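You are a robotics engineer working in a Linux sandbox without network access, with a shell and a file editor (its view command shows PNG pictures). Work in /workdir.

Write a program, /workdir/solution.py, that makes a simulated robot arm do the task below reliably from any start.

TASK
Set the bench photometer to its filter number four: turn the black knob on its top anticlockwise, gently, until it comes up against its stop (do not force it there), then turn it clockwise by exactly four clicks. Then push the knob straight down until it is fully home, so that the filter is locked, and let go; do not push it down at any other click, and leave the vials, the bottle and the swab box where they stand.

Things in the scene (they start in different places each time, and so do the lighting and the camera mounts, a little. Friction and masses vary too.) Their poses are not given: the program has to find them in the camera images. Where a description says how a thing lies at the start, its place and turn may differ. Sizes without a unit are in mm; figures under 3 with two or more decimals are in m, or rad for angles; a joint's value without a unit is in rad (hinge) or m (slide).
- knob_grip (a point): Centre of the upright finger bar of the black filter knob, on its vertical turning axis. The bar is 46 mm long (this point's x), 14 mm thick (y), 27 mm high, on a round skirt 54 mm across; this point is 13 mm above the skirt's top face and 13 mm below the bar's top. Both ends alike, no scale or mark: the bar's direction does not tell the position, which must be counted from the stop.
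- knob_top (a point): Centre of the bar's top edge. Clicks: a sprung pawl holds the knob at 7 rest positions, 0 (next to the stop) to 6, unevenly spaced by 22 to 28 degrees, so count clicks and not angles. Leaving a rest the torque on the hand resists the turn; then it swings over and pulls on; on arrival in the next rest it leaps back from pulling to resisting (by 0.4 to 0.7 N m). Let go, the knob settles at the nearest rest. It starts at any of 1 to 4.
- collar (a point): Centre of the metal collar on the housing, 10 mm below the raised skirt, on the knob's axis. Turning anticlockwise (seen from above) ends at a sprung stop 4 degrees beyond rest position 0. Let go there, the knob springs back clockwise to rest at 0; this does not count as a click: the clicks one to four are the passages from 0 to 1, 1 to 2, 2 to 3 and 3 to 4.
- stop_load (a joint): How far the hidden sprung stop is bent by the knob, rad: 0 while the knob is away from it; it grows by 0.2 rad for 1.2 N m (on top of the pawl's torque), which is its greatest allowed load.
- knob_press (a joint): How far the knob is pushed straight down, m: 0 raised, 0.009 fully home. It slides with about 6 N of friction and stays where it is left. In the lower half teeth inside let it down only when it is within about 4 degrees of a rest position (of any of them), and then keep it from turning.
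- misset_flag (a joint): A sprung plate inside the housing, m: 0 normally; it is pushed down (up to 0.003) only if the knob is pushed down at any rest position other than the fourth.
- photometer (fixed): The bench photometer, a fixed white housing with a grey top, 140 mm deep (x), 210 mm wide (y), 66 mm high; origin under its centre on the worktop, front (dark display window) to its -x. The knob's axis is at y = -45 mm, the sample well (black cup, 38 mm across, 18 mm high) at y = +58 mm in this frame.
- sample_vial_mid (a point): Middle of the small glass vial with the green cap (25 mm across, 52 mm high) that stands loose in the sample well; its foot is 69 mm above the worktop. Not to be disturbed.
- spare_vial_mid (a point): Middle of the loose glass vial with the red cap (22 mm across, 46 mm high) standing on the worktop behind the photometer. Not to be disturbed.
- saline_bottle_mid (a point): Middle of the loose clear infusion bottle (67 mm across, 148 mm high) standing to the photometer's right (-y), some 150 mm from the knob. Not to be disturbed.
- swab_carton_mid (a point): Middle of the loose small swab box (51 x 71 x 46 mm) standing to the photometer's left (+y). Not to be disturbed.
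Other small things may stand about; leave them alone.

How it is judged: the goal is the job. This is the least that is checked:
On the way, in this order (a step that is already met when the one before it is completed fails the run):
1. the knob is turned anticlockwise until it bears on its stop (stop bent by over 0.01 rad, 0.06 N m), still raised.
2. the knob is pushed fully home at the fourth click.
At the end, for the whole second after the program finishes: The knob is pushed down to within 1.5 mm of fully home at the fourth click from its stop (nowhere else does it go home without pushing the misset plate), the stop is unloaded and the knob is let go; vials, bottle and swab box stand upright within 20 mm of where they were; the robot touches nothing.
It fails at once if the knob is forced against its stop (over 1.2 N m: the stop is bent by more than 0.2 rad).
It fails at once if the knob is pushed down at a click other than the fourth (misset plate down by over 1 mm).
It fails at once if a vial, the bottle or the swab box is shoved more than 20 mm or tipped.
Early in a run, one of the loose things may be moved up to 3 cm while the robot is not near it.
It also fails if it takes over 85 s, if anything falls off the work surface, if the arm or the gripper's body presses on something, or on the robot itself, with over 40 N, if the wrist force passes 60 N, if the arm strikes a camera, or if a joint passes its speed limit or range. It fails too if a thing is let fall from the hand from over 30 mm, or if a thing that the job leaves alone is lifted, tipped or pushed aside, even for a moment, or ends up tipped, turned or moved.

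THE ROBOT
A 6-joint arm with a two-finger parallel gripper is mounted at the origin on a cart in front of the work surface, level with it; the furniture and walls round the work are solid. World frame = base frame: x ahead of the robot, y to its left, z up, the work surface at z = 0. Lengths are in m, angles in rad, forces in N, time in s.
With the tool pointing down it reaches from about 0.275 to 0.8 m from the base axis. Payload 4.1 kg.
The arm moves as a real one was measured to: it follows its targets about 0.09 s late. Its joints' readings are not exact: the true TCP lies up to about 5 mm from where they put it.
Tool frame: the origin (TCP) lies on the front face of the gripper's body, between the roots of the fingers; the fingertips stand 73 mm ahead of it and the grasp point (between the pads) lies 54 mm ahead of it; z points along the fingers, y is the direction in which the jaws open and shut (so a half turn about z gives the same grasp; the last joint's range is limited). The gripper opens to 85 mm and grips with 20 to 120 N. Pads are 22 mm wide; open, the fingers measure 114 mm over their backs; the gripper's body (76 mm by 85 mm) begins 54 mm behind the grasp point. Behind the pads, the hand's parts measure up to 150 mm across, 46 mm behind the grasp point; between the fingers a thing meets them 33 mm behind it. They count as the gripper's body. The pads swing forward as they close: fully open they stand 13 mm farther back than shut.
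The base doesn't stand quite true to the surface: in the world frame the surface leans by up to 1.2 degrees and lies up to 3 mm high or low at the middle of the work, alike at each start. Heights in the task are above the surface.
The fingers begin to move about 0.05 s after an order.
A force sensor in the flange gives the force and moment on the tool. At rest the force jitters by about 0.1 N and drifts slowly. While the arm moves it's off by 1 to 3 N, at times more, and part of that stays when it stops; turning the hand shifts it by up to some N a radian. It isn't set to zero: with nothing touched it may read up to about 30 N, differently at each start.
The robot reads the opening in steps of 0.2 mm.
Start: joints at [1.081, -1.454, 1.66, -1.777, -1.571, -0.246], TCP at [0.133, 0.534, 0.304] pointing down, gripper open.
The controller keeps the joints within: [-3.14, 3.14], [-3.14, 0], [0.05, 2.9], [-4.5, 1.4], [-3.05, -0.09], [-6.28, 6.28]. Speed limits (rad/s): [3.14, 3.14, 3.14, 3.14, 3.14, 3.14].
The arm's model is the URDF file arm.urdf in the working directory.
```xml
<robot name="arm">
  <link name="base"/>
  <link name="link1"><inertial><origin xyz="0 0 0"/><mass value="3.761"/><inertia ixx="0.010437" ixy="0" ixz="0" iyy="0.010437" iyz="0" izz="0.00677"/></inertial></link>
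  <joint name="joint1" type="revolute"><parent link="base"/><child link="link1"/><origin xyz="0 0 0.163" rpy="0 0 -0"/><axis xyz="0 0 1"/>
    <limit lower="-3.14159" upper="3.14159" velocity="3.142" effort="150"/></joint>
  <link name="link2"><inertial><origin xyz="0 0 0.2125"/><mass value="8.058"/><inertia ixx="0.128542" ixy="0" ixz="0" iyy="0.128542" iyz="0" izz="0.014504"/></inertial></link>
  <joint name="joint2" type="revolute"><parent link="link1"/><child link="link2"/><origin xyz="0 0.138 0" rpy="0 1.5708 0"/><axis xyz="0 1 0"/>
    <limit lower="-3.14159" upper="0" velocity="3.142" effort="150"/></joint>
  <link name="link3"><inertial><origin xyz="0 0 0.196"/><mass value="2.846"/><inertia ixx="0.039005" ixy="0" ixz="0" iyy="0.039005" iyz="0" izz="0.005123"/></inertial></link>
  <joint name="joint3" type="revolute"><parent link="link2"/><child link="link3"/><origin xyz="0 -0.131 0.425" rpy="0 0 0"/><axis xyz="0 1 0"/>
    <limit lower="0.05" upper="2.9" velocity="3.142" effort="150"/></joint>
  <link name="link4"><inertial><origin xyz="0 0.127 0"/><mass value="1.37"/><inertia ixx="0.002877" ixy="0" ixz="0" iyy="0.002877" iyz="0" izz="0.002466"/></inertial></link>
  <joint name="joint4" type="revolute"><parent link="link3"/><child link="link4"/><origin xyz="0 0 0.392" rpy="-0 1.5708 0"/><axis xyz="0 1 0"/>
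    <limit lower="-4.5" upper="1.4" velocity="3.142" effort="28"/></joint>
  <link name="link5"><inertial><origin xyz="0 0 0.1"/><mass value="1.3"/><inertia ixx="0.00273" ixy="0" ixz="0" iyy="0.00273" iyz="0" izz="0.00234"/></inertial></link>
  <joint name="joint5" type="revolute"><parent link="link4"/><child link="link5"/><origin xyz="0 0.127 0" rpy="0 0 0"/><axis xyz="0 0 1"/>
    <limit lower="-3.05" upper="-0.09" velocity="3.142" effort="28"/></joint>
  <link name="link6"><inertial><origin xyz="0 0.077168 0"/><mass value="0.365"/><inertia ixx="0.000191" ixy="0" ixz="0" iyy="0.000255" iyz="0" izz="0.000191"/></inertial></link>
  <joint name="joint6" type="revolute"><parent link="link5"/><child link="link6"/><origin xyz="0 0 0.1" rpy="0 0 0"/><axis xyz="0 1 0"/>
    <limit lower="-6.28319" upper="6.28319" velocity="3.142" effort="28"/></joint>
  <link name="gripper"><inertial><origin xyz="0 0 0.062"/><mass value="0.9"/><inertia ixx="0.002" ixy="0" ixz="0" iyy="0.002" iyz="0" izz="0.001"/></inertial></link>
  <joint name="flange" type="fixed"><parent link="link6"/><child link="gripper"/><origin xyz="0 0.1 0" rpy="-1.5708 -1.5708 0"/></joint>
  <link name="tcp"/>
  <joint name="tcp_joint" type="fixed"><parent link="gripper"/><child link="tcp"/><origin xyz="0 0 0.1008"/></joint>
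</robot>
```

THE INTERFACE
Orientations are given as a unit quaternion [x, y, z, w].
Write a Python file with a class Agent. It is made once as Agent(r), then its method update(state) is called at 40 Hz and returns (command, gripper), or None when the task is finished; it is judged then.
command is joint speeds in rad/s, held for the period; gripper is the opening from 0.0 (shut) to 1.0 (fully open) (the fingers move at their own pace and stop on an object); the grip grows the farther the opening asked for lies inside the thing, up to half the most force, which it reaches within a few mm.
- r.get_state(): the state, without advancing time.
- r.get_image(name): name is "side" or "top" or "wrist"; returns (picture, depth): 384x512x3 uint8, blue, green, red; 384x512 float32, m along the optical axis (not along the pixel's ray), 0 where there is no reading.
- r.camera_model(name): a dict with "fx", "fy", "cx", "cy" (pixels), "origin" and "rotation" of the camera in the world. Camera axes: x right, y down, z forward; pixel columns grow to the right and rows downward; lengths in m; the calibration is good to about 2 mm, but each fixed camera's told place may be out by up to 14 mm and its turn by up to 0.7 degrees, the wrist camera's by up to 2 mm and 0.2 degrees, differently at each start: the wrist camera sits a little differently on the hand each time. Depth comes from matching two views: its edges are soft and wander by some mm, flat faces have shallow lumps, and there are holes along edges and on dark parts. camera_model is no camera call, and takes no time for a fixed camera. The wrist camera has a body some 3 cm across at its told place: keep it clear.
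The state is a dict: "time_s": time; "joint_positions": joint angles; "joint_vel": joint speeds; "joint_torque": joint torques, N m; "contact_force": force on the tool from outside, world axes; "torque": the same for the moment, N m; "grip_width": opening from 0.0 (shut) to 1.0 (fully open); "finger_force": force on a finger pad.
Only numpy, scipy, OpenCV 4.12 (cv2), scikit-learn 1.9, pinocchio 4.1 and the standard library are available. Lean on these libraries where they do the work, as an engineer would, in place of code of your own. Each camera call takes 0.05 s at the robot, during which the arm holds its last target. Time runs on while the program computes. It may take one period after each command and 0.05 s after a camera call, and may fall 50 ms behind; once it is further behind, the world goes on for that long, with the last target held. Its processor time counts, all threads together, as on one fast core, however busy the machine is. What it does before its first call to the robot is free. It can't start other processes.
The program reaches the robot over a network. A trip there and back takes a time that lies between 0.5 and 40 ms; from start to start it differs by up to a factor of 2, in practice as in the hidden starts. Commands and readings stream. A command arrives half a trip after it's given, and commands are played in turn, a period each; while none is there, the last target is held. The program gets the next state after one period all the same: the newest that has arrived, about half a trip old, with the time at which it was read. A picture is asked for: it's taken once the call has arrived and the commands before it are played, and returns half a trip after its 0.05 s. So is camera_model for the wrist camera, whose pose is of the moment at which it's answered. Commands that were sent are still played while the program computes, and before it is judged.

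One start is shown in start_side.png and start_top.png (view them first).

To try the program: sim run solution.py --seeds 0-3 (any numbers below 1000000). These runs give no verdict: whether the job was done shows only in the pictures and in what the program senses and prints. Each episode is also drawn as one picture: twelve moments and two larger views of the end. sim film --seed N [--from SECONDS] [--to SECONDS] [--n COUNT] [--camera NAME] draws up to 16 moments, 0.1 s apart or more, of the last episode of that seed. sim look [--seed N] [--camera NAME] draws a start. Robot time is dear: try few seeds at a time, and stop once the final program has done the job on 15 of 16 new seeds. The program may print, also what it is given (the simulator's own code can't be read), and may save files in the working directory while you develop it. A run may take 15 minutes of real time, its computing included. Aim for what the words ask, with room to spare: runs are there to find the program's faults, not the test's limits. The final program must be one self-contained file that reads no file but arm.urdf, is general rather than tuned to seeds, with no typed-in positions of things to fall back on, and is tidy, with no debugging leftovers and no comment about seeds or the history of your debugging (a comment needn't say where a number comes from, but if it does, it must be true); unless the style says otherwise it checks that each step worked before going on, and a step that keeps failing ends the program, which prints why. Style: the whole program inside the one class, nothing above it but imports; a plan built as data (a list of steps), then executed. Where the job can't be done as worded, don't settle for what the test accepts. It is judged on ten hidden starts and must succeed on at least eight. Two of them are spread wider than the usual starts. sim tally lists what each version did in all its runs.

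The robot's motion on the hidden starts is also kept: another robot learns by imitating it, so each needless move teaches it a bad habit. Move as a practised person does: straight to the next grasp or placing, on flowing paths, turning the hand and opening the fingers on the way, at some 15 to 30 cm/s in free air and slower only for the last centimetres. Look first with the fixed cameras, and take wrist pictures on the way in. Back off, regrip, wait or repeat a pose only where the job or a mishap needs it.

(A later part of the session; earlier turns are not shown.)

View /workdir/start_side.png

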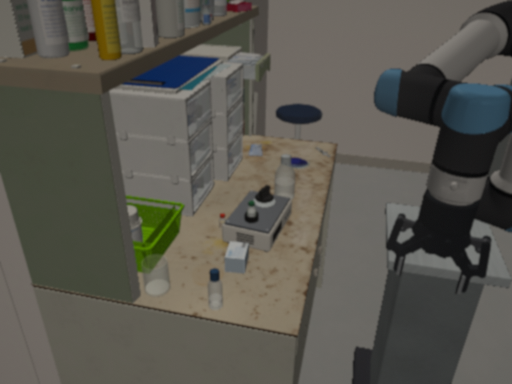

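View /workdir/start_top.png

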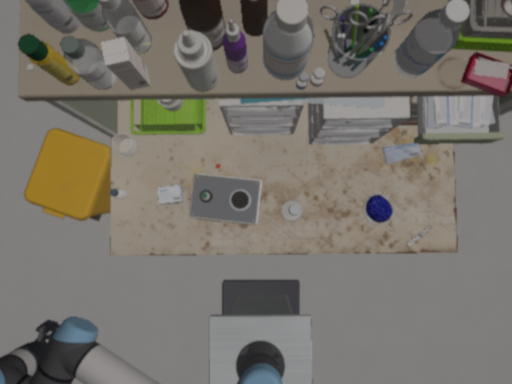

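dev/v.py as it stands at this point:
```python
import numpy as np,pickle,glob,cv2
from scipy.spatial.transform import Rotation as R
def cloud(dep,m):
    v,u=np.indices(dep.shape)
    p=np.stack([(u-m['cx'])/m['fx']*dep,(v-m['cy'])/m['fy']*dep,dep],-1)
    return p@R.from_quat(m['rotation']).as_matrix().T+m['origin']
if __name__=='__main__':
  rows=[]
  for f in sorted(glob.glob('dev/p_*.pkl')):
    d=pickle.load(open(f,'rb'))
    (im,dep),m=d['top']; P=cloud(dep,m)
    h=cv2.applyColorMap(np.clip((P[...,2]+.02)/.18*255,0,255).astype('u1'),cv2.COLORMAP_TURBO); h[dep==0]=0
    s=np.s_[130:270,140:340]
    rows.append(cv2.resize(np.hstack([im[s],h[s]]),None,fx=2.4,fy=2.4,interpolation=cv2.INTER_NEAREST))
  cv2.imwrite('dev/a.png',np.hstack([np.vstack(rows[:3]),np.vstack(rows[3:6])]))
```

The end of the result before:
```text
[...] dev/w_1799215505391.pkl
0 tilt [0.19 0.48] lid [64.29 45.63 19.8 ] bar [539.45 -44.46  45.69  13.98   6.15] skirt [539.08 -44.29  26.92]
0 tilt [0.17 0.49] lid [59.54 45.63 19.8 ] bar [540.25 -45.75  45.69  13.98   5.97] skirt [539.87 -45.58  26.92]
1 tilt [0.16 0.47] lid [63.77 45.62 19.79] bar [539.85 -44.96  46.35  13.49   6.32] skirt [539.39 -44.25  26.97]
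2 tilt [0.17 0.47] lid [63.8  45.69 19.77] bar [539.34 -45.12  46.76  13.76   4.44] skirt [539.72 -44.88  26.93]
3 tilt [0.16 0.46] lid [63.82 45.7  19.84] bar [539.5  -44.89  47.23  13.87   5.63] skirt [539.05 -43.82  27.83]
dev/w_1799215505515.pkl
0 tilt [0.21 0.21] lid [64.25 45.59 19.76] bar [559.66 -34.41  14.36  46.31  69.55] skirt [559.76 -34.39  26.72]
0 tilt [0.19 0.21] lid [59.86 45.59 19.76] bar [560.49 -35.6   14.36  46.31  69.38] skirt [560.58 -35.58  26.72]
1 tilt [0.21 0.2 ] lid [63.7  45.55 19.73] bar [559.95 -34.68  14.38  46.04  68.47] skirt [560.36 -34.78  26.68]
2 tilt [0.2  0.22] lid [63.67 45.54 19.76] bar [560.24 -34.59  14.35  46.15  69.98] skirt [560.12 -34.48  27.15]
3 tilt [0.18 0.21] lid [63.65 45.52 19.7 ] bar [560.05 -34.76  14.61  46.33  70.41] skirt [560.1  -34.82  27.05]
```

```bash
cd /workdir; cat > solution.py <<'E'
import cv2
import numpy as np
import pinocchio as pin
from scipy.interpolate import CubicHermiteSpline
from scipy.spatial.transform import Rotation
from sklearn.cluster import DBSCAN


class Agent:
    """Sets the photometer to filter four: find the knob, feel for the stop, count clicks, push.

    Each step of the plan is a generator that yields one hand pose per control period.
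    A pose is [x, y, z, yaw, lean about x, lean about y] of the TCP, fingers pointing down.
    Yaw grows anticlockwise, seen from above. Units are m, rad, s, N and N m.
    """

    class StepFailed(Exception):
        """A step's check did not hold."""

    DT = 0.025
    DEG = np.pi / 180
    YAW = 3

    # Photometer
    LID_SIZE = (0.140, 0.210)
    LID_HEIGHT = 0.066
    KNOB_OFF_CENTRE = 0.045
    SKIRT_RADIUS = 0.027
    BAR_SIZE = (0.014, 0.046)
    BAR_ABOVE_LID = 0.0455
    STROKE = 0.009

    # Hand
    MAX_OPENING = 0.085
    FINGER_LENGTH = 0.073
    CLEAR_OPENING = 0.042
    GRIP_DEPTH = 0.021

    # Motion
    TRAVEL_SPEED = 0.22
    APPROACH_SPEED = 0.07
    SWING_SPEED = 1.0
    MAX_JOINT_SPEED = 2.0
    GIVE = 1.5e-4  # sideways speed per newton while the knob is held

    def __init__(self, r):
        self.r = r
        self.model = pin.buildModelFromUrdf("arm.urdf")
        self.data = self.model.createData()
        self.tcp = self.model.getFrameId("tcp")
        self.clusterer = DBSCAN(eps=0.004, min_samples=12)
        self.clusterer.fit(np.zeros((20, 3)))  # the first fit is slow: do it before the clock runs
        self.state = self.joints = self.pose = None
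        self.opening = self.MAX_OPENING
        self.grasp = None  # hand pose that holds the raised bar
        self.tare = np.zeros(6)
        plan = [
            ("find the knob", self.find_knob, {}),
            ("fly over the knob", self.fly_over, {"height": 0.11}),
            ("measure the bar", self.measure_bar, {"tries": 4}),
            ("straddle the bar", self.straddle, {}),
            ("grip the bar", self.grip, {}),
            ("turn to the stop", self.turn_to_stop, {}),
            ("count the clicks", self.count_clicks, {"clicks": 4}),
            ("push the knob home", self.push_home, {}),
            ("let go", self.let_go, {"height": 0.07}),
        ]
        self.poses = self.execute(plan)

    def update(self, state):
        self.state = state
        if self.joints is None:
            self.joints = np.array(state["joint_positions"])
            self.pose = np.r_[self.hand(), 0.0, 0.0]
        pose = next(self.poses, None)
        if pose is None:
            return None
        self.pose = pose
        speeds = (self.inverse(pose) - self.joints) / self.DT
        speeds /= max(1.0, np.abs(speeds).max() / self.MAX_JOINT_SPEED)
        self.joints = self.joints + speeds * self.DT
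        return speeds, self.opening / self.MAX_OPENING

    def execute(self, plan):
        for name, step, arguments in plan:
            try:
                yield from step(**arguments)
            except self.StepFailed as reason:
                print(f"Giving up: could not {name}: {reason}")
                if self.opening < self.CLEAR_OPENING:
                    yield from self.open_fingers()
                return

    # ---------------------------------------------------------------- steps

    def find_knob(self):
        for _ in range(3):
            picture, depth = self.r.get_image("top")
            self.grasp = self.rough_grasp(picture, self.cloud(depth, self.r.camera_model("top")))
            if self.grasp is not None:
                return
            yield self.pose
        raise self.StepFailed("the top camera shows no housing with a black knob")

    def fly_over(self, height):
        yield from self.move(self.raised(self.grasp, height), self.TRAVEL_SPEED,
                             end_sink=self.APPROACH_SPEED)

    def measure_bar(self, tries):
        """Refine the grasp with the wrist camera; further pictures fill holes in the depth."""
        points = np.empty((0, 3))
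        for _ in range(tries):
            camera = self.r.camera_model("wrist")
            seen = self.cloud(self.r.get_image("wrist")[1], camera).reshape(-1, 3)
            points = np.vstack([points, seen[np.hypot(*(seen[:, :2] - self.grasp[:2]).T) < 0.10]])
            grasp = self.fine_grasp(points)
            if grasp is not None:
                self.grasp = grasp
                return
            yield self.pose
        raise self.StepFailed("the wrist camera shows no bar of the right size")

    def straddle(self):
        """Line up above the bar while sinking, then lower the fingers on both sides of it."""
        sink = self.APPROACH_SPEED
        yield from self.move(self.raised(self.grasp, self.GRIP_DEPTH + 0.008), 0.14, sink, sink)
        self.tare += self.wrench()
        for pose in self.move(self.grasp, 0.7 * sink, sink):
            if self.wrench()[2] > 5.0:
                raise self.StepFailed("the fingers met something on the way down")
            yield pose

    def grip(self):
        """Zero the force sensor while the fingers are still closing, then let them centre the hand."""
        self.opening = self.BAR_SIZE[0] + 0.010
        readings = []
        for _ in range(8):
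            yield self.pose
            readings.append(self.wrench())
        self.tare += np.mean(readings[-3:], axis=0)
        self.opening = 0.0
        for _ in range(40):
            yield self.comply()

    def turn_to_stop(self):
        for _ in range(300):
            if -self.wrench()[5] > 0.65: break
            yield self.comply(turn=20*self.DEG)
        for _ in range(10): yield self.comply()

    def count_clicks(self, clicks):
        for _ in range(240):
            yield self.comply(turn=-20*self.DEG)

    def push_home(self):
        yield self.pose

    def let_go(self, height):
        yield from self.open_fingers()
        yield from self.move(self.raised(self.pose, height), 0.12)

    def open_fingers(self):
        self.opening = self.CLEAR_OPENING
        for _ in range(40):
            if self.gap() > self.BAR_SIZE[0] + 0.008:
                return
            yield self.pose

    # ---------------------------------------------------------------- motion

    def move(self, goal, speed, start_sink=0.0, end_sink=0.0):
        """A smooth path to the goal at about this mean speed, with given downward speeds at its ends."""
        way = goal - self.pose
        duration = max(np.linalg.norm(way[:3]) / speed, abs(way[self.YAW]) / self.SWING_SPEED)
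        times = self.DT * np.arange(1, int(duration / self.DT) + 2)
        slopes = np.zeros((2, 6))
        slopes[:, 2] = -start_sink, -end_sink
        yield from CubicHermiteSpline([0.0, times[-1]], [self.pose, goal], slopes)(times)

    def comply(self, turn=0.0, sink=0.0):
        """The next pose with the knob in hand: turn and sink at these speeds, give way sideways."""
        force = self.wrench()[:3]
        if np.linalg.norm(force) > 40.0:
            raise self.StepFailed("the force on the hand is too high")
        side = force[:2] * (1.0 - 1.5 / max(np.linalg.norm(force[:2]), 1.5))
        return self.pose + self.DT * np.r_[self.GIVE * side, -sink, turn, 0.0, 0.0]

    @staticmethod
    def raised(pose, height):
        return pose + [0.0, 0.0, height, 0.0, 0.0, 0.0]

    def forward(self, joints):
        pin.framesForwardKinematics(self.model, self.data, np.asarray(joints))
        return self.data.oMf[self.tcp].copy()

    def inverse(self, pose):
        """Joint angles for a pose close to the present target."""
        rotation = pin.exp3(np.r_[pose[4:], 0.0]) @ pin.rpy.rpyToMatrix(np.pi, 0.0, pose[self.YAW])
        joints = self.joints.copy()
        for _ in range(2):
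            tool = self.forward(joints)
            error = np.r_[pose[:3] - tool.translation, pin.log3(rotation @ tool.rotation.T)]
            jacobian = pin.computeFrameJacobian(self.model, self.data, joints, self.tcp,
                                                pin.LOCAL_WORLD_ALIGNED)
            joints += np.linalg.solve(jacobian, error)
        return joints

    # ---------------------------------------------------------------- touch

    def hand(self):
        """Measured [x, y, z, yaw] of the TCP, the yaw unwrapped to lie near its target."""
        tool = self.forward(self.state["joint_positions"])
        yaw = np.arctan2(tool.rotation[1, 0], tool.rotation[0, 0])
        if self.pose is not None:
            yaw = np.unwrap([self.pose[self.YAW], yaw])[1]
        return np.r_[tool.translation, yaw]

    def wrench(self):
        return np.r_[self.state["contact_force"], self.state["torque"]] - self.tare

    def gap(self):
        return self.state["grip_width"] * self.MAX_OPENING

    # ---------------------------------------------------------------- vision

    @staticmethod
    def cloud(depth, camera):
        """World point of every pixel, NaN where there is no reading."""
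        rows, columns = np.indices(depth.shape, sparse=True)
        z = np.where(depth > 0, depth, np.nan)
        local = np.dstack([(columns - camera["cx"]) / camera["fx"] * z,
                           (rows - camera["cy"]) / camera["fy"] * z, z])
        return cv2.transform(local, np.c_[Rotation.from_quat(camera["rotation"]).as_matrix(),
                                          camera["origin"]])

    @staticmethod
    def fit_plane(points, tolerances):
        """[a, b, c] of the nearly level plane z = a x + b y + c that holds most of the points."""
        points = points[::len(points) // 3000 + 1]
        basis = np.c_[points[:, :2], np.ones(len(points))]
        plane = np.array([0.0, 0.0, np.median(points[:, 2])])
        for tolerance in tolerances:
            near = np.abs(basis @ plane - points[:, 2]) < tolerance
            plane = np.linalg.lstsq(basis[near], points[near, 2], rcond=None)[0]
        return plane

    @staticmethod
    def height_over(plane, points):
        return points[..., 2] - plane[0] * points[..., 0] - plane[1] * points[..., 1] - plane[2]

    @staticmethod
    def rectangle(points):
        """Centre, (short, long) sides and direction of the long side of the points' footprint."""
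        centre, sides, angle = cv2.minAreaRect((1000 * points[:, :2]).astype(np.float32))
        direction = np.radians(angle if sides[0] > sides[1] else angle + 90)
        return np.array(centre) / 1000, np.sort(sides) / 1000, direction

    def grasp_pose(self, centre, lid, direction, preferred_yaw):
        """The hand pose square to the lid plane that holds a bar with this centre and direction."""
        z = lid @ np.r_[centre, 1.0] + self.BAR_ABOVE_LID - self.GRIP_DEPTH + self.FINGER_LENGTH
        yaw = np.unwrap([preferred_yaw, direction], period=np.pi)[1]
        return np.r_[centre, z, yaw, lid[1], -lid[0]]

    def rough_grasp(self, picture, points):
        """From above: the housing is a raised rectangle, the knob the widest dark patch on it."""
        ahead = points[..., 0] > 0.25
        worktop = self.fit_plane(points[ahead & (np.abs(points[..., 2]) < 0.04)], (0.015, 0.008, 0.005))
        lid = worktop + [0.0, 0.0, self.LID_HEIGHT]
        height = self.height_over(lid, points)
        level = ahead & (np.abs(height) < 0.011)
        patches = cv2.morphologyEx(level.astype(np.uint8), cv2.MORPH_OPEN, np.ones((3, 3)))
        outlines = cv2.findContours(patches, cv2.RETR_EXTERNAL, cv2.CHAIN_APPROX_SIMPLE)[0]
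        grey = cv2.cvtColor(picture, cv2.COLOR_BGR2GRAY)
        for outline in sorted(outlines, key=cv2.contourArea, reverse=True)[:4]:
            inside = cv2.fillConvexPoly(np.zeros_like(patches), cv2.convexHull(outline), 1) > 0
            middle, sides, _ = self.rectangle(points[inside & level])
            if np.abs(sides - self.LID_SIZE).max() > 0.04:
                continue
            dark = inside & ((grey < 0.7 * np.median(grey[inside])) | (height > 0.012))
            width = cv2.distanceTransform(dark.astype(np.uint8), cv2.DIST_L2, 5)
            labels = cv2.connectedComponents(dark.astype(np.uint8))[1]
            knob = dark & (labels == labels.flat[width.argmax()]) & (height > 0.012)
            if knob.sum() < 20:
                continue
            centre = self.rectangle(points[knob])[0]
            if abs(np.linalg.norm(centre - middle) - self.KNOB_OFF_CENTRE) > 0.025:
                continue
            ridge = points[knob & (height >= np.percentile(height[knob], 70))][:, :2] - centre
            along = np.linalg.svd(ridge, full_matrices=False)[2][0]
            # Of the two ways round, take the one that turns the last joint least.
            swing = np.arctan2(centre[1], centre[0]) - np.arctan2(self.pose[1], self.pose[0])
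            return self.grasp_pose(centre, lid, np.arctan2(along[1], along[0]), self.pose[self.YAW] + swing)
        return None

    def fine_grasp(self, points):
        """From close by: the lid's plane, and the patch above it with the size of the bar's top."""
        level = points[np.abs(points[:, 2] - self.LID_HEIGHT) < 0.015]
        if len(level) < 1000:
            return None
        lid = self.fit_plane(level, (0.004, 0.002, 0.001))
        tops = points[np.abs(self.height_over(lid, points) - self.BAR_ABOVE_LID) < 0.004]
        if len(tops) < 100:
            return None
        labels = self.clusterer.fit_predict(tops)
        for label in range(labels.max() + 1):
            centre, sides, direction = self.rectangle(tops[labels == label])
            if np.abs(sides - self.BAR_SIZE).max() < 0.004:
                return self.grasp_pose(centre, lid, direction, self.pose[self.YAW])
        return None
E
cat > dev/wrap.txt <<'E'

import pickle, time
Base=Agent
class Rec:
    def __init__(s,r): s.r=r; s.pics=[]
    def get_state(s): return s.r.get_state()
    def get_image(s,n): o=s.r.get_image(n); s.pics.append((n,o)); return o
    def camera_model(s,n): o=s.r.camera_model(n); s.pics.append((n+'_m',o)); return o
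class Agent(Base):
    def __init__(s,r):
        s.log=[]; s.name=''; super().__init__(Rec(r))
    def execute(s,plan):
        def tag(n,f):
            def g(**k):
                s.name=n; yield from f(**k)
            return g
        return super().execute([(n,tag(n,f),a) for n,f,a in plan])
    def update(s,st):
        o=super().update(st)
        s.log.append((s.name,np.r_[st['time_s'],s.hand(),s.wrench(),s.gap(),st['finger_force'],s.pose]))
        if o is None:
            f='dev/r_%d.pkl'%(time.time()*1e4); print(f)
            pickle.dump(dict(log=s.log,pics=s.r.pics,grasp=s.grasp,rests=getattr(s,'rests',[]),end=(s.r.r.get_image('wrist'),s.r.r.camera_model('wrist'))),open(f,'wb'))
        return o
E
cat > dev/go.sh <<'E'
cd /workdir; cat solution.py dev/wrap.txt > logged.py; sim run logged.py --seeds $1
E
cat > dev/off.py <<'E'
import sys; sys.path[:0]=['dev','.']
from v import *
import time
from solution import Agent
np.set_printoptions(precision=3,suppress=True,linewidth=200)
a=Agent(None); a.pose=np.array([.133,.534,.304,1.33,0,0])
for f in sorted(glob.glob('dev/[pw]_*.pkl')):
    d=pickle.load(open(f,'rb')); (im,dep),m=d['top']; t=time.process_time(); g=a.rough_grasp(im,a.cloud(dep,m)); print(g,time.process_time()-t)
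    if 'pics' in d:
        (im,dep),m,_,_=d['pics'][0]; t=time.process_time(); s=a.cloud(dep,m).reshape(-1,3); print('   ',a.fine_grasp(s[np.hypot(*(s[:,:2]-g[:2]).T)<.1]),time.process_time()-t)
E
python dev/off.py; python -c "import matplotlib"
```

```text
[ 0.548 -0.047  0.168  0.104  0.005 -0.006] 0.023489187999999883
[ 0.571 -0.034  0.166 -0.366  0.008 -0.012] 0.010571563000000062
[ 0.496  0.08   0.157  1.552  0.013 -0.004] 0.009657318999999998
[ 0.514 -0.044  0.172 -0.406 -0.005 -0.005] 0.008902477999999991
[ 0.447 -0.005  0.154 -0.083  0.004 -0.007] 0.011464083000000125
[ 0.471 -0.082  0.153 -0.882  0.007 -0.005] 0.009350981999999952
[ 0.514 -0.044  0.172 -0.406 -0.005 -0.005] 0.01400422400000001
    [ 0.514 -0.033  0.162  2.83   0.007 -0.004] 0.015820657999999987
[ 0.496  0.08   0.157  1.552  0.013 -0.004] 0.01162753400000005
    [ 0.502  0.066  0.161  1.506  0.007 -0.002] 0.0163166990000001
[ 0.548 -0.047  0.168  0.104  0.005 -0.006] 0.013406786000000004
    [ 0.539 -0.045  0.162  0.085  0.009 -0.003] 0.015181007999999885
[ 0.571 -0.034  0.166 -0.366  0.008 -0.012] 0.01179218500000001
    [ 0.56  -0.034  0.162  2.785  0.004 -0.005] 0.014584485999999952
Traceback (most recent call last):
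  File "<string>", line 1, in <module>
    import matplotlib
ModuleNotFoundError: No module named 'matplotlib'
```

```bash
cd /workdir; python - <<'E'
s=open('solution.py').read()
s=s.replace("""        z = lid @ np.r_[centre, 1.0] + self.BAR_ABOVE_LID - self.GRIP_DEPTH + self.FINGER_LENGTH
""","""        bar_top = np.r_[centre, lid @ np.r_[centre, 1.0] + self.BAR_ABOVE_LID]
        place = bar_top + (self.FINGER_LENGTH - self.GRIP_DEPTH) * np.r_[-lid[:2], 1.0]
""").replace("np.r_[centre, z, yaw,","np.r_[place, yaw,")
open('solution.py','w').write(s)
E
cat > dev/pl.py <<'E'
import sys,glob,pickle,numpy as np,cv2
def plot(x,ys,lo,hi,step,xs,title,W=950,H=330):
    im=np.full((H,W,3),255,'u1'); X=lambda v:((v-x.min())/(np.ptp(x)+1e-9)*(W-50)+40); Y=lambda v:(H-15-(v-lo)/(hi-lo)*(H-25))
    for g in np.arange(lo,hi+1e-9,step): cv2.line(im,(40,int(Y(g))),(W,int(Y(g))),(215,)*3); cv2.putText(im,'%g'%round(g,3),(0,int(Y(g))+4),0,.4,(0,0,0))
    for g in np.arange(np.ceil(x.min()/xs)*xs,x.max(),xs): cv2.line(im,(int(X(g)),0),(int(X(g)),H-15),(215,)*3); cv2.putText(im,'%g'%g,(int(X(g))-8,H-2),0,.4,(0,0,0))
    for y,c in zip(ys,[(0,0,220),(0,150,0),(220,0,0),(0,0,0),(200,0,200)]): cv2.polylines(im,[np.c_[X(x),Y(np.clip(y,lo,hi))].astype('i4')],False,c,1,cv2.LINE_AA)
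    cv2.putText(im,title,(50,14),0,.45,(0,0,0)); return im
rows=[]
fs=sys.argv[1:] if 'pkl' in sys.argv[1] else sorted(glob.glob('dev/r_*.pkl'))[-int(sys.argv[1]):]
for f in fs:
    d=pickle.load(open(f,'rb')); L=np.array([l for _,l in d['log']]); n=np.array([l for l,_ in d['log']])
    K=L[np.argmax(n=='grip the bar'):]
    rows.append(np.hstack([plot(np.degrees(K[:,4]-K[0,4]),[K[:,10]],-.8,.8,.2,10,f+' Mz vs yaw'),plot(K[:,0],[K[:,5],K[:,6],K[:,7],K[:,11]*1e3,(K[:,3]-K[12,3])*1e3],-20,25,5,1,'Fx r Fy g Fz b gap k dz m')]))
cv2.imwrite('dev/a.png',np.vstack(rows))
E
sh dev/go.sh 0-2; python dev/pl.py 3
```

View /workdir/dev/a.png

```text
seed 0: ran (18.07 s)
  peaks (forces smoothed over 0.04 s; joint_speed as a share of its limit): {'wrist_N': 7.42, 'joint_speed': 0.26}
  printed:
    dev/r_17992172529345.pkl
seed 1: ran (17.36 s)
  peaks (forces smoothed over 0.04 s; joint_speed as a share of its limit): {'wrist_N': 4.83, 'joint_speed': 0.28}
  printed:
    dev/r_17992172518572.pkl
seed 2: ran (17.03 s)
  peaks (forces smoothed over 0.04 s; joint_speed as a share of its limit): {'wrist_N': 6.4, 'joint_speed': 0.25}
  printed:
    dev/r_17992172519399.pkl
seed 0 drawn, picture: /workdir/pics/film_13_0.png
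seed 1 drawn, picture: /workdir/pics/film_13_1.png
seed 2 drawn, picture: /workdir/pics/film_13_2.png
3 run
```

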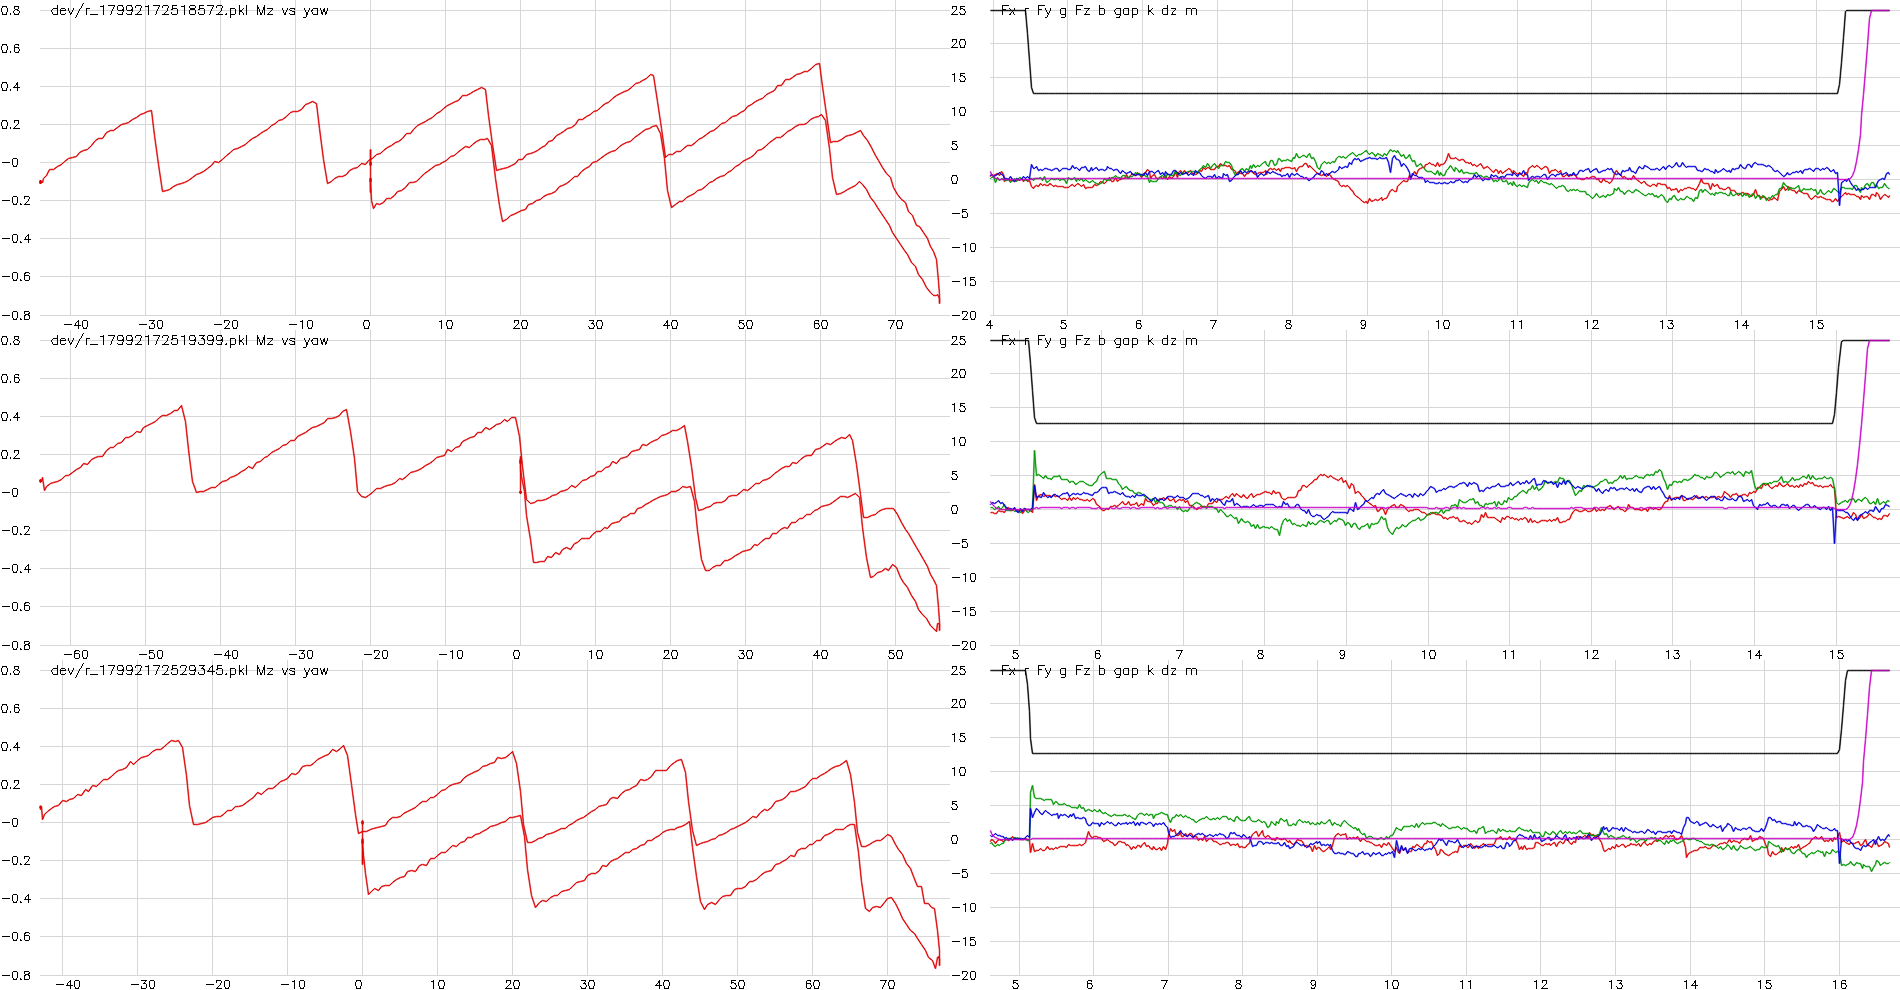

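```bash
cd /workdir; cat > dev/c.py <<'E'
import sys; sys.path[:0]=['dev','.']
from v import *
np.set_printoptions(precision=3,suppress=True,linewidth=200)
rows=[]
for f in sorted(glob.glob('dev/r_*.pkl'))[-3:]:
    d=pickle.load(open(f,'rb')); p=dict(d['pics']); im,dep=p['wrist']; P=cloud(dep,p['wrist_m'])
    print(d['grasp'],np.degrees(d['grasp'][3]))
    h=cv2.applyColorMap(np.clip((P[...,2]-.05)/.08*255,0,255).astype('u1'),cv2.COLORMAP_TURBO); h[dep==0]=0
    rows.append(np.vstack([im,h]))
    L=np.array([l for n,l in d['log'] if n=='grip the bar']); print(L[:18,[0,3,5,6,7,10,11,12]]*[1,1e3,1,1,1,1,1e3,1])
cv2.imwrite('dev/a.png',np.hstack(rows))
E
python dev/c.py
```

View /workdir/dev/a.png

```text
[ 0.503  0.066  0.161  1.502  0.005 -0.003] 86.07923889160156
[[  3.958 162.453   0.473   0.13    0.542  -0.007  84.977   0.   ]
 [  3.983 162.006   0.707   0.27    0.746  -0.014  84.977   0.   ]
 [  4.008 161.69    0.517   0.386   0.383  -0.01   84.977   0.   ]
 [  4.033 161.487   0.728  -0.438   0.559  -0.006  83.646   0.   ]
 [  4.058 161.388   0.934   0.217   0.776  -0.008  80.605   0.   ]
 [  4.083 161.339   0.635  -0.122   1.011  -0.018  77.373   0.   ]
 [  4.108 161.321   1.203   0.156   0.738  -0.007  73.951   0.   ]
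 [  4.133 161.314   0.682  -0.069   0.538  -0.01   70.529   0.   ]
 [  4.158 161.308  -0.281  -0.105   0.126  -0.001  67.107   0.   ]
 [  4.183 161.323  -0.017  -0.1     0.077  -0.     63.495   0.   ]
 [  4.208 161.314  -0.056  -0.058  -0.052  -0.004  60.073   0.   ]
 [  4.233 161.325  -0.096  -0.431   0.392   0.005  56.271   0.   ]
 [  4.258 161.322  -0.134  -0.153   0.003   0.005  52.659   0.   ]
 [  4.283 161.317  -0.236   0.103  -0.243   0.002  48.857   0.   ]
 [  4.308 161.325  -0.168  -0.236   0.106  -0.009  45.055   0.   ]
 [  4.333 161.323   0.013   0.2    -0.002  -0.     41.253   0.   ]
 [  4.358 161.333  -0.139   0.306  -0.046  -0.002  37.261   0.   ]
 [  4.383 161.315   0.139   0.076  -0.005   0.     33.268   0.   ]]
[ 0.559 -0.034  0.162 -0.366  0.004 -0.003] -20.947792053222656
[[  4.633 162.761  -0.45    0.285   0.757   0.003  84.977   0.   ]
 [  4.658 162.311  -0.428   0.361   1.068   0.002  84.977   0.   ]
 [  4.683 161.99   -0.538  -0.046   0.865   0.007  84.977   0.   ]
 [  4.708 161.79   -0.562   0.105   0.968   0.001  83.646   0.   ]
 [  4.733 161.71   -0.217   0.363   1.3     0.003  80.605   0.   ]
 [  4.758 161.642  -0.359   0.039   0.942   0.006  77.373   0.   ]
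 [  4.783 161.638  -0.311   0.305   1.098   0.005  73.951   0.   ]
 [  4.808 161.633  -0.402   0.658   0.588   0.001  70.529   0.   ]
 [  4.833 161.615   0.201  -0.143   0.228  -0.003  67.107   0.   ]
 [  4.858 161.629   0.357  -0.155  -0.068   0.003  63.495   0.   ]
 [  4.883 161.638  -0.143  -0.177   0.113  -0.002  60.073   0.   ]
 [  4.908 161.637  -0.132   0.008   0.008   0.002  56.271   0.   ]
 [  4.933 161.626   0.133  -0.345   0.234  -0.002  52.659   0.   ]
 [  4.958 161.634  -0.227  -0.118  -0.295   0.     48.857   0.   ]
 [  4.983 161.627  -0.135  -0.309  -0.394   0.003  45.055   0.   ]
 [  5.008 161.627   0.027  -0.408   0.075  -0.005  41.253   0.   ]
 [  5.033 161.64   -0.651  -0.024  -0.273   0.004  37.261   0.   ]
 [  5.058 161.64   -0.09    0.134   0.117   0.001  33.268   0.   ]]
[ 0.54  -0.045  0.162  0.117  0.007 -0.003] 6.725659847259522
[[  4.608 163.037  -0.347  -0.526   0.569  -0.004  84.977   0.   ]
 [  4.633 162.546  -0.015  -0.401   0.487  -0.     84.977   0.   ]
 [  4.658 162.19   -0.141  -0.839   0.618  -0.006  84.977   0.   ]
 [  4.683 161.97   -0.575  -0.968   0.913  -0.006  84.407   0.   ]
 [  4.708 161.838  -0.204  -0.749   0.595  -0.006  81.555   0.   ]
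 [  4.733 161.768  -0.06   -0.897   0.588  -0.002  78.323   0.   ]
 [  4.758 161.748  -0.184  -0.66    0.375   0.003  75.092   0.   ]
 [  4.783 161.724  -0.297  -0.608   0.381  -0.012  71.67    0.   ]
 [  4.808 161.728  -0.096  -0.167   0.191  -0.001  68.248   0.   ]
 [  4.833 161.737  -0.025  -0.058   0.324   0.003  64.826   0.   ]
 [  4.858 161.729  -0.112   0.075   0.003   0.     61.214   0.   ]
 [  4.883 161.749  -0.074   0.159   0.158   0.006  57.602   0.   ]
 [  4.908 161.743   0.468  -0.006  -0.098  -0.001  53.8     0.   ]
 [  4.933 161.749   0.152   0.238   0.165  -0.005  50.188   0.   ]
 [  4.958 161.75    0.076   0.156   0.169  -0.002  46.386   0.   ]
 [  4.983 161.749   0.149   0.305  -0.059   0.001  42.394   0.   ]
 [  5.008 161.756   0.132  -0.015   0.116   0.001  38.591   0.   ]
 [  5.033 161.751   0.053   0.023   0.138  -0.005  34.599   0.   ]]
```

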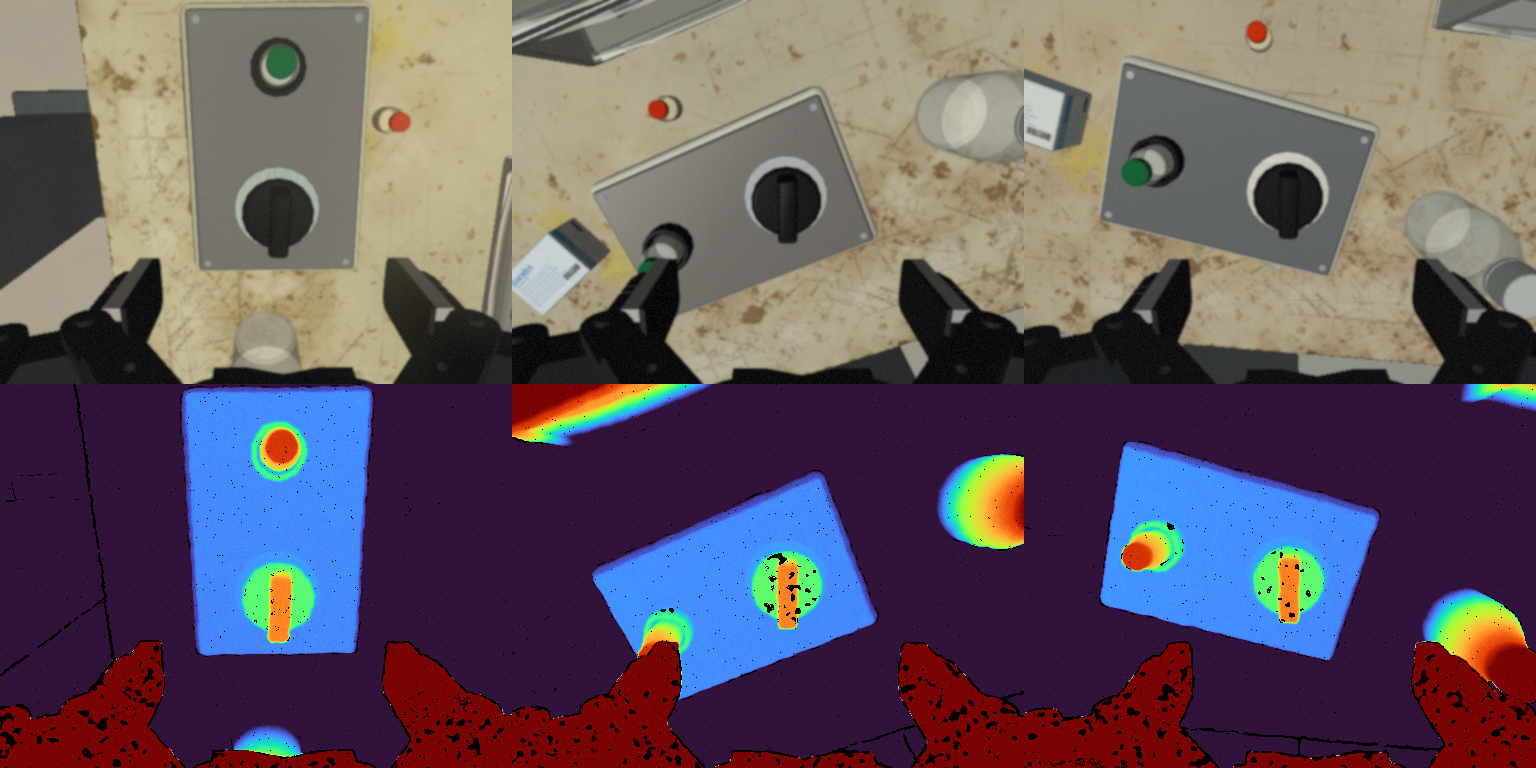

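```bash
cd /workdir; python - <<'E'
s=open('solution.py').read()
a=s.index("    def measure_bar"); b=s.index("    # ---------------------------------------------------------------- motion")
s=s[:a]+'''    def measure_bar(self):
        centre, direction, lid, self.raised_height = self.look_at_bar()
        self.grasp = self.grasp_pose(centre, lid, direction, self.pose[self.YAW])

    def straddle(self):
        """Line up above the bar while sinking, then lower the fingers on both sides of it."""
        self.opening = self.CLEAR_OPENING
        sink = self.APPROACH_SPEED
        yield from self.move(self.raised(self.grasp, self.GRIP_DEPTH + 0.008), 0.13, sink, sink)
        self.tare += self.wrench()
        for pose in self.move(self.grasp, 0.7 * sink, sink):
            if self.wrench()[2] > 6.0:
                raise self.StepFailed("the fingers met something on the way down")
            yield pose

    def grip(self):
        """Close on the bar; the force sensor is zeroed just before the pads reach it."""
        self.opening = 0.0
        held = 0
        for _ in self.periods(2.0):
            if self.gap() > self.BAR_SIZE[0] + 0.010:
                self.tare += 0.5 * self.wrench()
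            held = held + 1 if self.holding() else 0
            if held >= 4:
                return
            yield self.comply()
        raise self.StepFailed(f"the fingers stopped {1000 * self.gap():.0f} mm apart")

    def turn_to_stop(self, speed):
        """Past a rest the pawl's resistance fades; only past rest 0 does it grow again."""
        start = self.hand()[self.YAW]
        trace = []
        rest = pawl_peak = None
        for _ in self.periods(5 * self.CLICK_SPACING[1] / speed):
            angle, resistance = self.feel(trace, +1)
            # Taking up the load at the start feels like a leap too, so the first degrees are skipped.
            earliest = start + 6 * self.DEG if rest is None else rest + self.CLICK_SPACING[0]
            if angle > earliest:
                leap = self.find_leap(trace)
                if leap is not None:
                    rest, pawl_peak = leap, resistance
            elif rest is not None:
                if angle < rest + self.STOP_BEYOND_REST:
                    pawl_peak = max(pawl_peak, resistance)
                elif resistance > pawl_peak + self.STOP_TORQUE:
                    self.rests = [rest]
                    return
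            yield self.comply(turn=speed)
        raise self.StepFailed("no stop was felt")

    def count_clicks(self, clicks, speed, arrival_speed):
        """Turn clockwise from the stop, counting the leaps after rest 0, and slow down for the last."""
        trace = []
        shortest, longest = self.CLICK_SPACING
        for _ in self.periods(clicks * longest / arrival_speed):
            angle, _ = self.feel(trace, -1)
            past_rest = angle + self.rests[-1]
            if past_rest > longest:
                break
            leap = self.find_leap(trace) if past_rest > shortest else None
            if leap is not None:
                self.rests.append(-leap)
                if len(self.rests) > clicks:
                    return
                past_rest = 0.0
            easing = past_rest / shortest if len(self.rests) == clicks else 0.0
            yield self.comply(turn=-np.interp(easing, [0.7, 1.1], [speed, arrival_speed]))
        raise self.StepFailed(f"click {len(self.rests)} was not felt")

    def push_home(self, force):
        """Centre on the last rest and push until the knob bottoms out with this force."""
        top = self.hand()[2]
        self.tare[2] += self.wrench()[2]
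        for _ in self.periods(4.0):
            travel = top - self.hand()[2]
            near_home = travel > self.STROKE - 0.001
            if self.wrench()[2] > (force if near_home else 2 * force):
                if near_home:
                    return
                raise self.StepFailed(f"it is blocked after {1000 * travel:.1f} mm")
            ordered = (top - self.pose[2]) / self.STROKE
            yield self.comply(turn=8.0 * (self.rests[-1] - self.pose[self.YAW]),
                              sink=np.interp(ordered, [0.65, 1.0], [0.018, 0.003]))
        raise self.StepFailed("it never bottomed out")

    def let_go(self, height):
        yield from self.open_fingers()
        if not self.released():
            raise self.StepFailed("the fingers did not open")
        yield from self.move(self.raised(self.pose, height), 0.12)

    def check_home(self):
        sunk = self.raised_height - self.look_at_bar()[3]
        if sunk < self.STROKE - 0.0015:
            raise self.StepFailed(f"it stands only {1000 * sunk:.1f} mm lower than before")
        print(f"Done: {len(self.rests) - 1} clicks from the stop, knob {1000 * sunk:.1f} mm down.")

'''+s[b:]
s=s.replace('''    @staticmethod
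    def raised(''','''    def open_fingers(self):
        self.opening = self.CLEAR_OPENING
        for _ in self.periods(1.0):
            if self.released():
                return
            yield self.pose

    def periods(self, seconds):
        return range(round(seconds / self.DT))

    @staticmethod
    def raised(''')
s=s.replace('''    # ---------------------------------------------------------------- vision
''','''    def holding(self):
        return abs(self.gap() - self.BAR_SIZE[0]) < 0.004 and self.state["finger_force"] > 10.0

    def released(self):
        return self.gap() > self.BAR_SIZE[0] + 0.006

    def feel(self, trace, sense):
        """Add (angle, resisting torque) to the trace, both counted in this sense of turning."""
        angle, resistance = sense * self.hand()[self.YAW], -sense * self.wrench()[5]
        if not self.holding():
            raise self.StepFailed("the bar slipped from the fingers")
        if resistance > self.MAX_TORQUE:
            raise self.StepFailed("the knob resists too much")
        if not trace or angle > trace[-1][0]:
            trace.append((angle, resistance))
        return angle, resistance

    def find_leap(self, trace):
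        """The angle of the rest if the trace ends in a leap from pulling to resisting, else None."""
        angles, torques = np.transpose(trace)
        recent = np.linspace(angles[-1] - self.LEAP_WIDTH, angles[-1], 30)
        rise = np.interp(recent, angles, torques)
        rise -= rise.min()
        if rise[-1] < self.LEAP_TORQUE:
            return None
        return recent[rise < self.LEAP_TORQUE][-1]

    # ---------------------------------------------------------------- vision
''')
a=s.index("    def fine_grasp")
s=s[:a]+'''    def look_at_bar(self):
        """Measure the bar with the wrist camera; if need be, more pictures fill holes in the depth."""
        points = np.empty((0, 3))
        for tolerance in (0.003, 0.004, 0.005, 0.006):
            camera = self.r.camera_model("wrist")
            seen = self.cloud(self.r.get_image("wrist")[1], camera).reshape(-1, 3)
            points = np.vstack([points, seen[np.hypot(*(seen[:, :2] - self.grasp[:2]).T) < 0.10]])
            bar = self.fit_bar(points, tolerance)
            if bar is not None:
                return bar
        raise self.StepFailed("the wrist camera shows no bar of the right size")

    def fit_bar(self, points, tolerance):
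        """(centre, direction, lid plane, height over it) of a patch sized like the bar's top, or None."""
        level = points[np.abs(points[:, 2] - self.LID_HEIGHT) < 0.015]
        if len(level) < 1000:
            return None
        lid = self.fit_plane(level, (0.004, 0.002, 0.001))
        sunk = self.BAR_ABOVE_LID - self.height_over(lid, points)
        high = points[(sunk > -0.004) & (sunk < self.STROKE + 0.004)]
        if len(high) < 100:
            return None
        high = high[::len(high) // 2500 + 1]
        labels = self.clusterer.fit_predict(high)
        for label in range(labels.max() + 1):
            patch = high[labels == label]
            heights = self.height_over(lid, patch)
            top = heights > np.percentile(heights, 80) - 0.004
            centre, sides, direction = self.rectangle(patch[top])
            if np.abs(sides - self.BAR_SIZE).max() < tolerance:
                return centre, direction, lid, np.median(heights[top])
        return None
'''
s=s.replace('''    STROKE = 0.009
''','''    STROKE = 0.009
    CLICK_SPACING = (17 * DEG, 33 * DEG)  # 22 to 28 degrees, with a margin
    STOP_BEYOND_REST = 4 * DEG

    # Feel of the knob
    LEAP_TORQUE = 0.25  # a rise of this much within LEAP_WIDTH is a click
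    LEAP_WIDTH = 3 * DEG
    STOP_TORQUE = 0.10  # this much above the pawl's peak is the stop
    MAX_TORQUE = 1.1
''').replace("    SKIRT_RADIUS = 0.027\n","")
s=s.replace('self.measure_bar, {"tries": 4}','self.measure_bar, {}').replace('self.turn_to_stop, {}','self.turn_to_stop, {"speed": 20 * self.DEG}')
s=s.replace('self.count_clicks, {"clicks": 4}','self.count_clicks,\n             {"clicks": 4, "speed": 30 * self.DEG, "arrival_speed": 10 * self.DEG}').replace('self.push_home, {}','self.push_home, {"force": 14.0}')
s=s.replace('''{"height": 0.07}),
''','''{"height": 0.08}),
            ("confirm that the knob is home", self.check_home, {}),
''').replace('''        self.tare = np.zeros(6)
''','''        self.raised_height = None  # of the bar's top over the lid, before the push
        self.rests = []  # hand yaw at rest 0, 1, ...
        self.tare = np.zeros(6)
''').replace("eps=0.004, min_samples=12","eps=0.005, min_samples=10")
open('solution.py','w').write(s)
E
sh dev/go.sh 3-6; python dev/pl.py 4
```

View /workdir/dev/a.png

```text
seed 3: stopped at 3.28 s: the program stopped with an error, or used up its computing time (3.28 s)
  peaks (forces smoothed over 0.04 s; joint_speed as a share of its limit): {'wrist_N': 0.7, 'joint_speed': 0.26}
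  printed:
    Traceback (most recent call last):
      File "/workdir/logged.py", line 431, in update
        o=super().update(st)
      File "/workdir/logged.py", line 86, in update
        pose = next(self.poses, None)
      File "/workdir/logged.py", line 98, in execute
        yield from step(**arguments)
      File "/workdir/logged.py", line 427, in g
        s.name=n; yield from f(**k)
                  ^^^^^^^^^^^^^^^^^
    TypeError: 'NoneType' object is not iterable
seed 4: stopped at 3.33 s: the program stopped with an error, or used up its computing time (3.33 s)
  peaks (forces smoothed over 0.04 s; joint_speed as a share of its limit): {'wrist_N': 0.8, 'joint_speed': 0.29}
  printed:
    Traceback (most recent call last):
      File "/workdir/logged.py", line 431, in update
        o=super().update(st)
      File "/workdir/logged.py", line 86, in update
        pose = next(self.poses, None)
      File "/workdir/logged.py", line 98, in execute
        yield from step(**arguments)
      File "/workdir/logged.py", line 427, in g
        s.name=n; yield from f(**k)
                  ^^^^^^^^^^^^^^^^^
    TypeError: 'NoneType' object is not iterable
seed 5: stopped at 2.98 s: the program stopped with an error, or used up its computing time (2.98 s)
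  peaks (forces smoothed over 0.04 s; joint_speed as a share of its limit): {'wrist_N': 0.8, 'joint_speed': 0.28}
  printed:
    Traceback (most recent call last):
      File "/workdir/logged.py", line 431, in update
        o=super().update(st)
      File "/workdir/logged.py", line 86, in update
        pose = next(self.poses, None)
      File "/workdir/logged.py", line 98, in execute
        yield from step(**arguments)
      File "/workdir/logged.py", line 427, in g
        s.name=n; yield from f(**k)
                  ^^^^^^^^^^^^^^^^^
    TypeError: 'NoneType' object is not iterable
seed 6: stopped at 3.38 s: the program stopped with an error, or used up its computing time (3.38 s)
  peaks (forces smoothed over 0.04 s; joint_speed as a share of its limit): {'wrist_N': 0.75, 'joint_speed': 0.3}
  printed:
    Traceback (most recent call last):
      File "/workdir/logged.py", line 431, in update
        o=super().update(st)
      File "/workdir/logged.py", line 86, in update
        pose = next(self.poses, None)
      File "/workdir/logged.py", line 98, in execute
        yield from step(**arguments)
      File "/workdir/logged.py", line 427, in g
        s.name=n; yield from f(**k)
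                  ^^^^^^^^^^^^^^^^^
    TypeError: 'NoneType' object is not iterable
seed 3 drawn, picture: /workdir/pics/film_17_3.png
seed 4 drawn, picture: /workdir/pics/film_17_4.png
seed 5 drawn, picture: /workdir/pics/film_17_5.png
seed 6 drawn, picture: /workdir/pics/film_17_6.png
4 run
```

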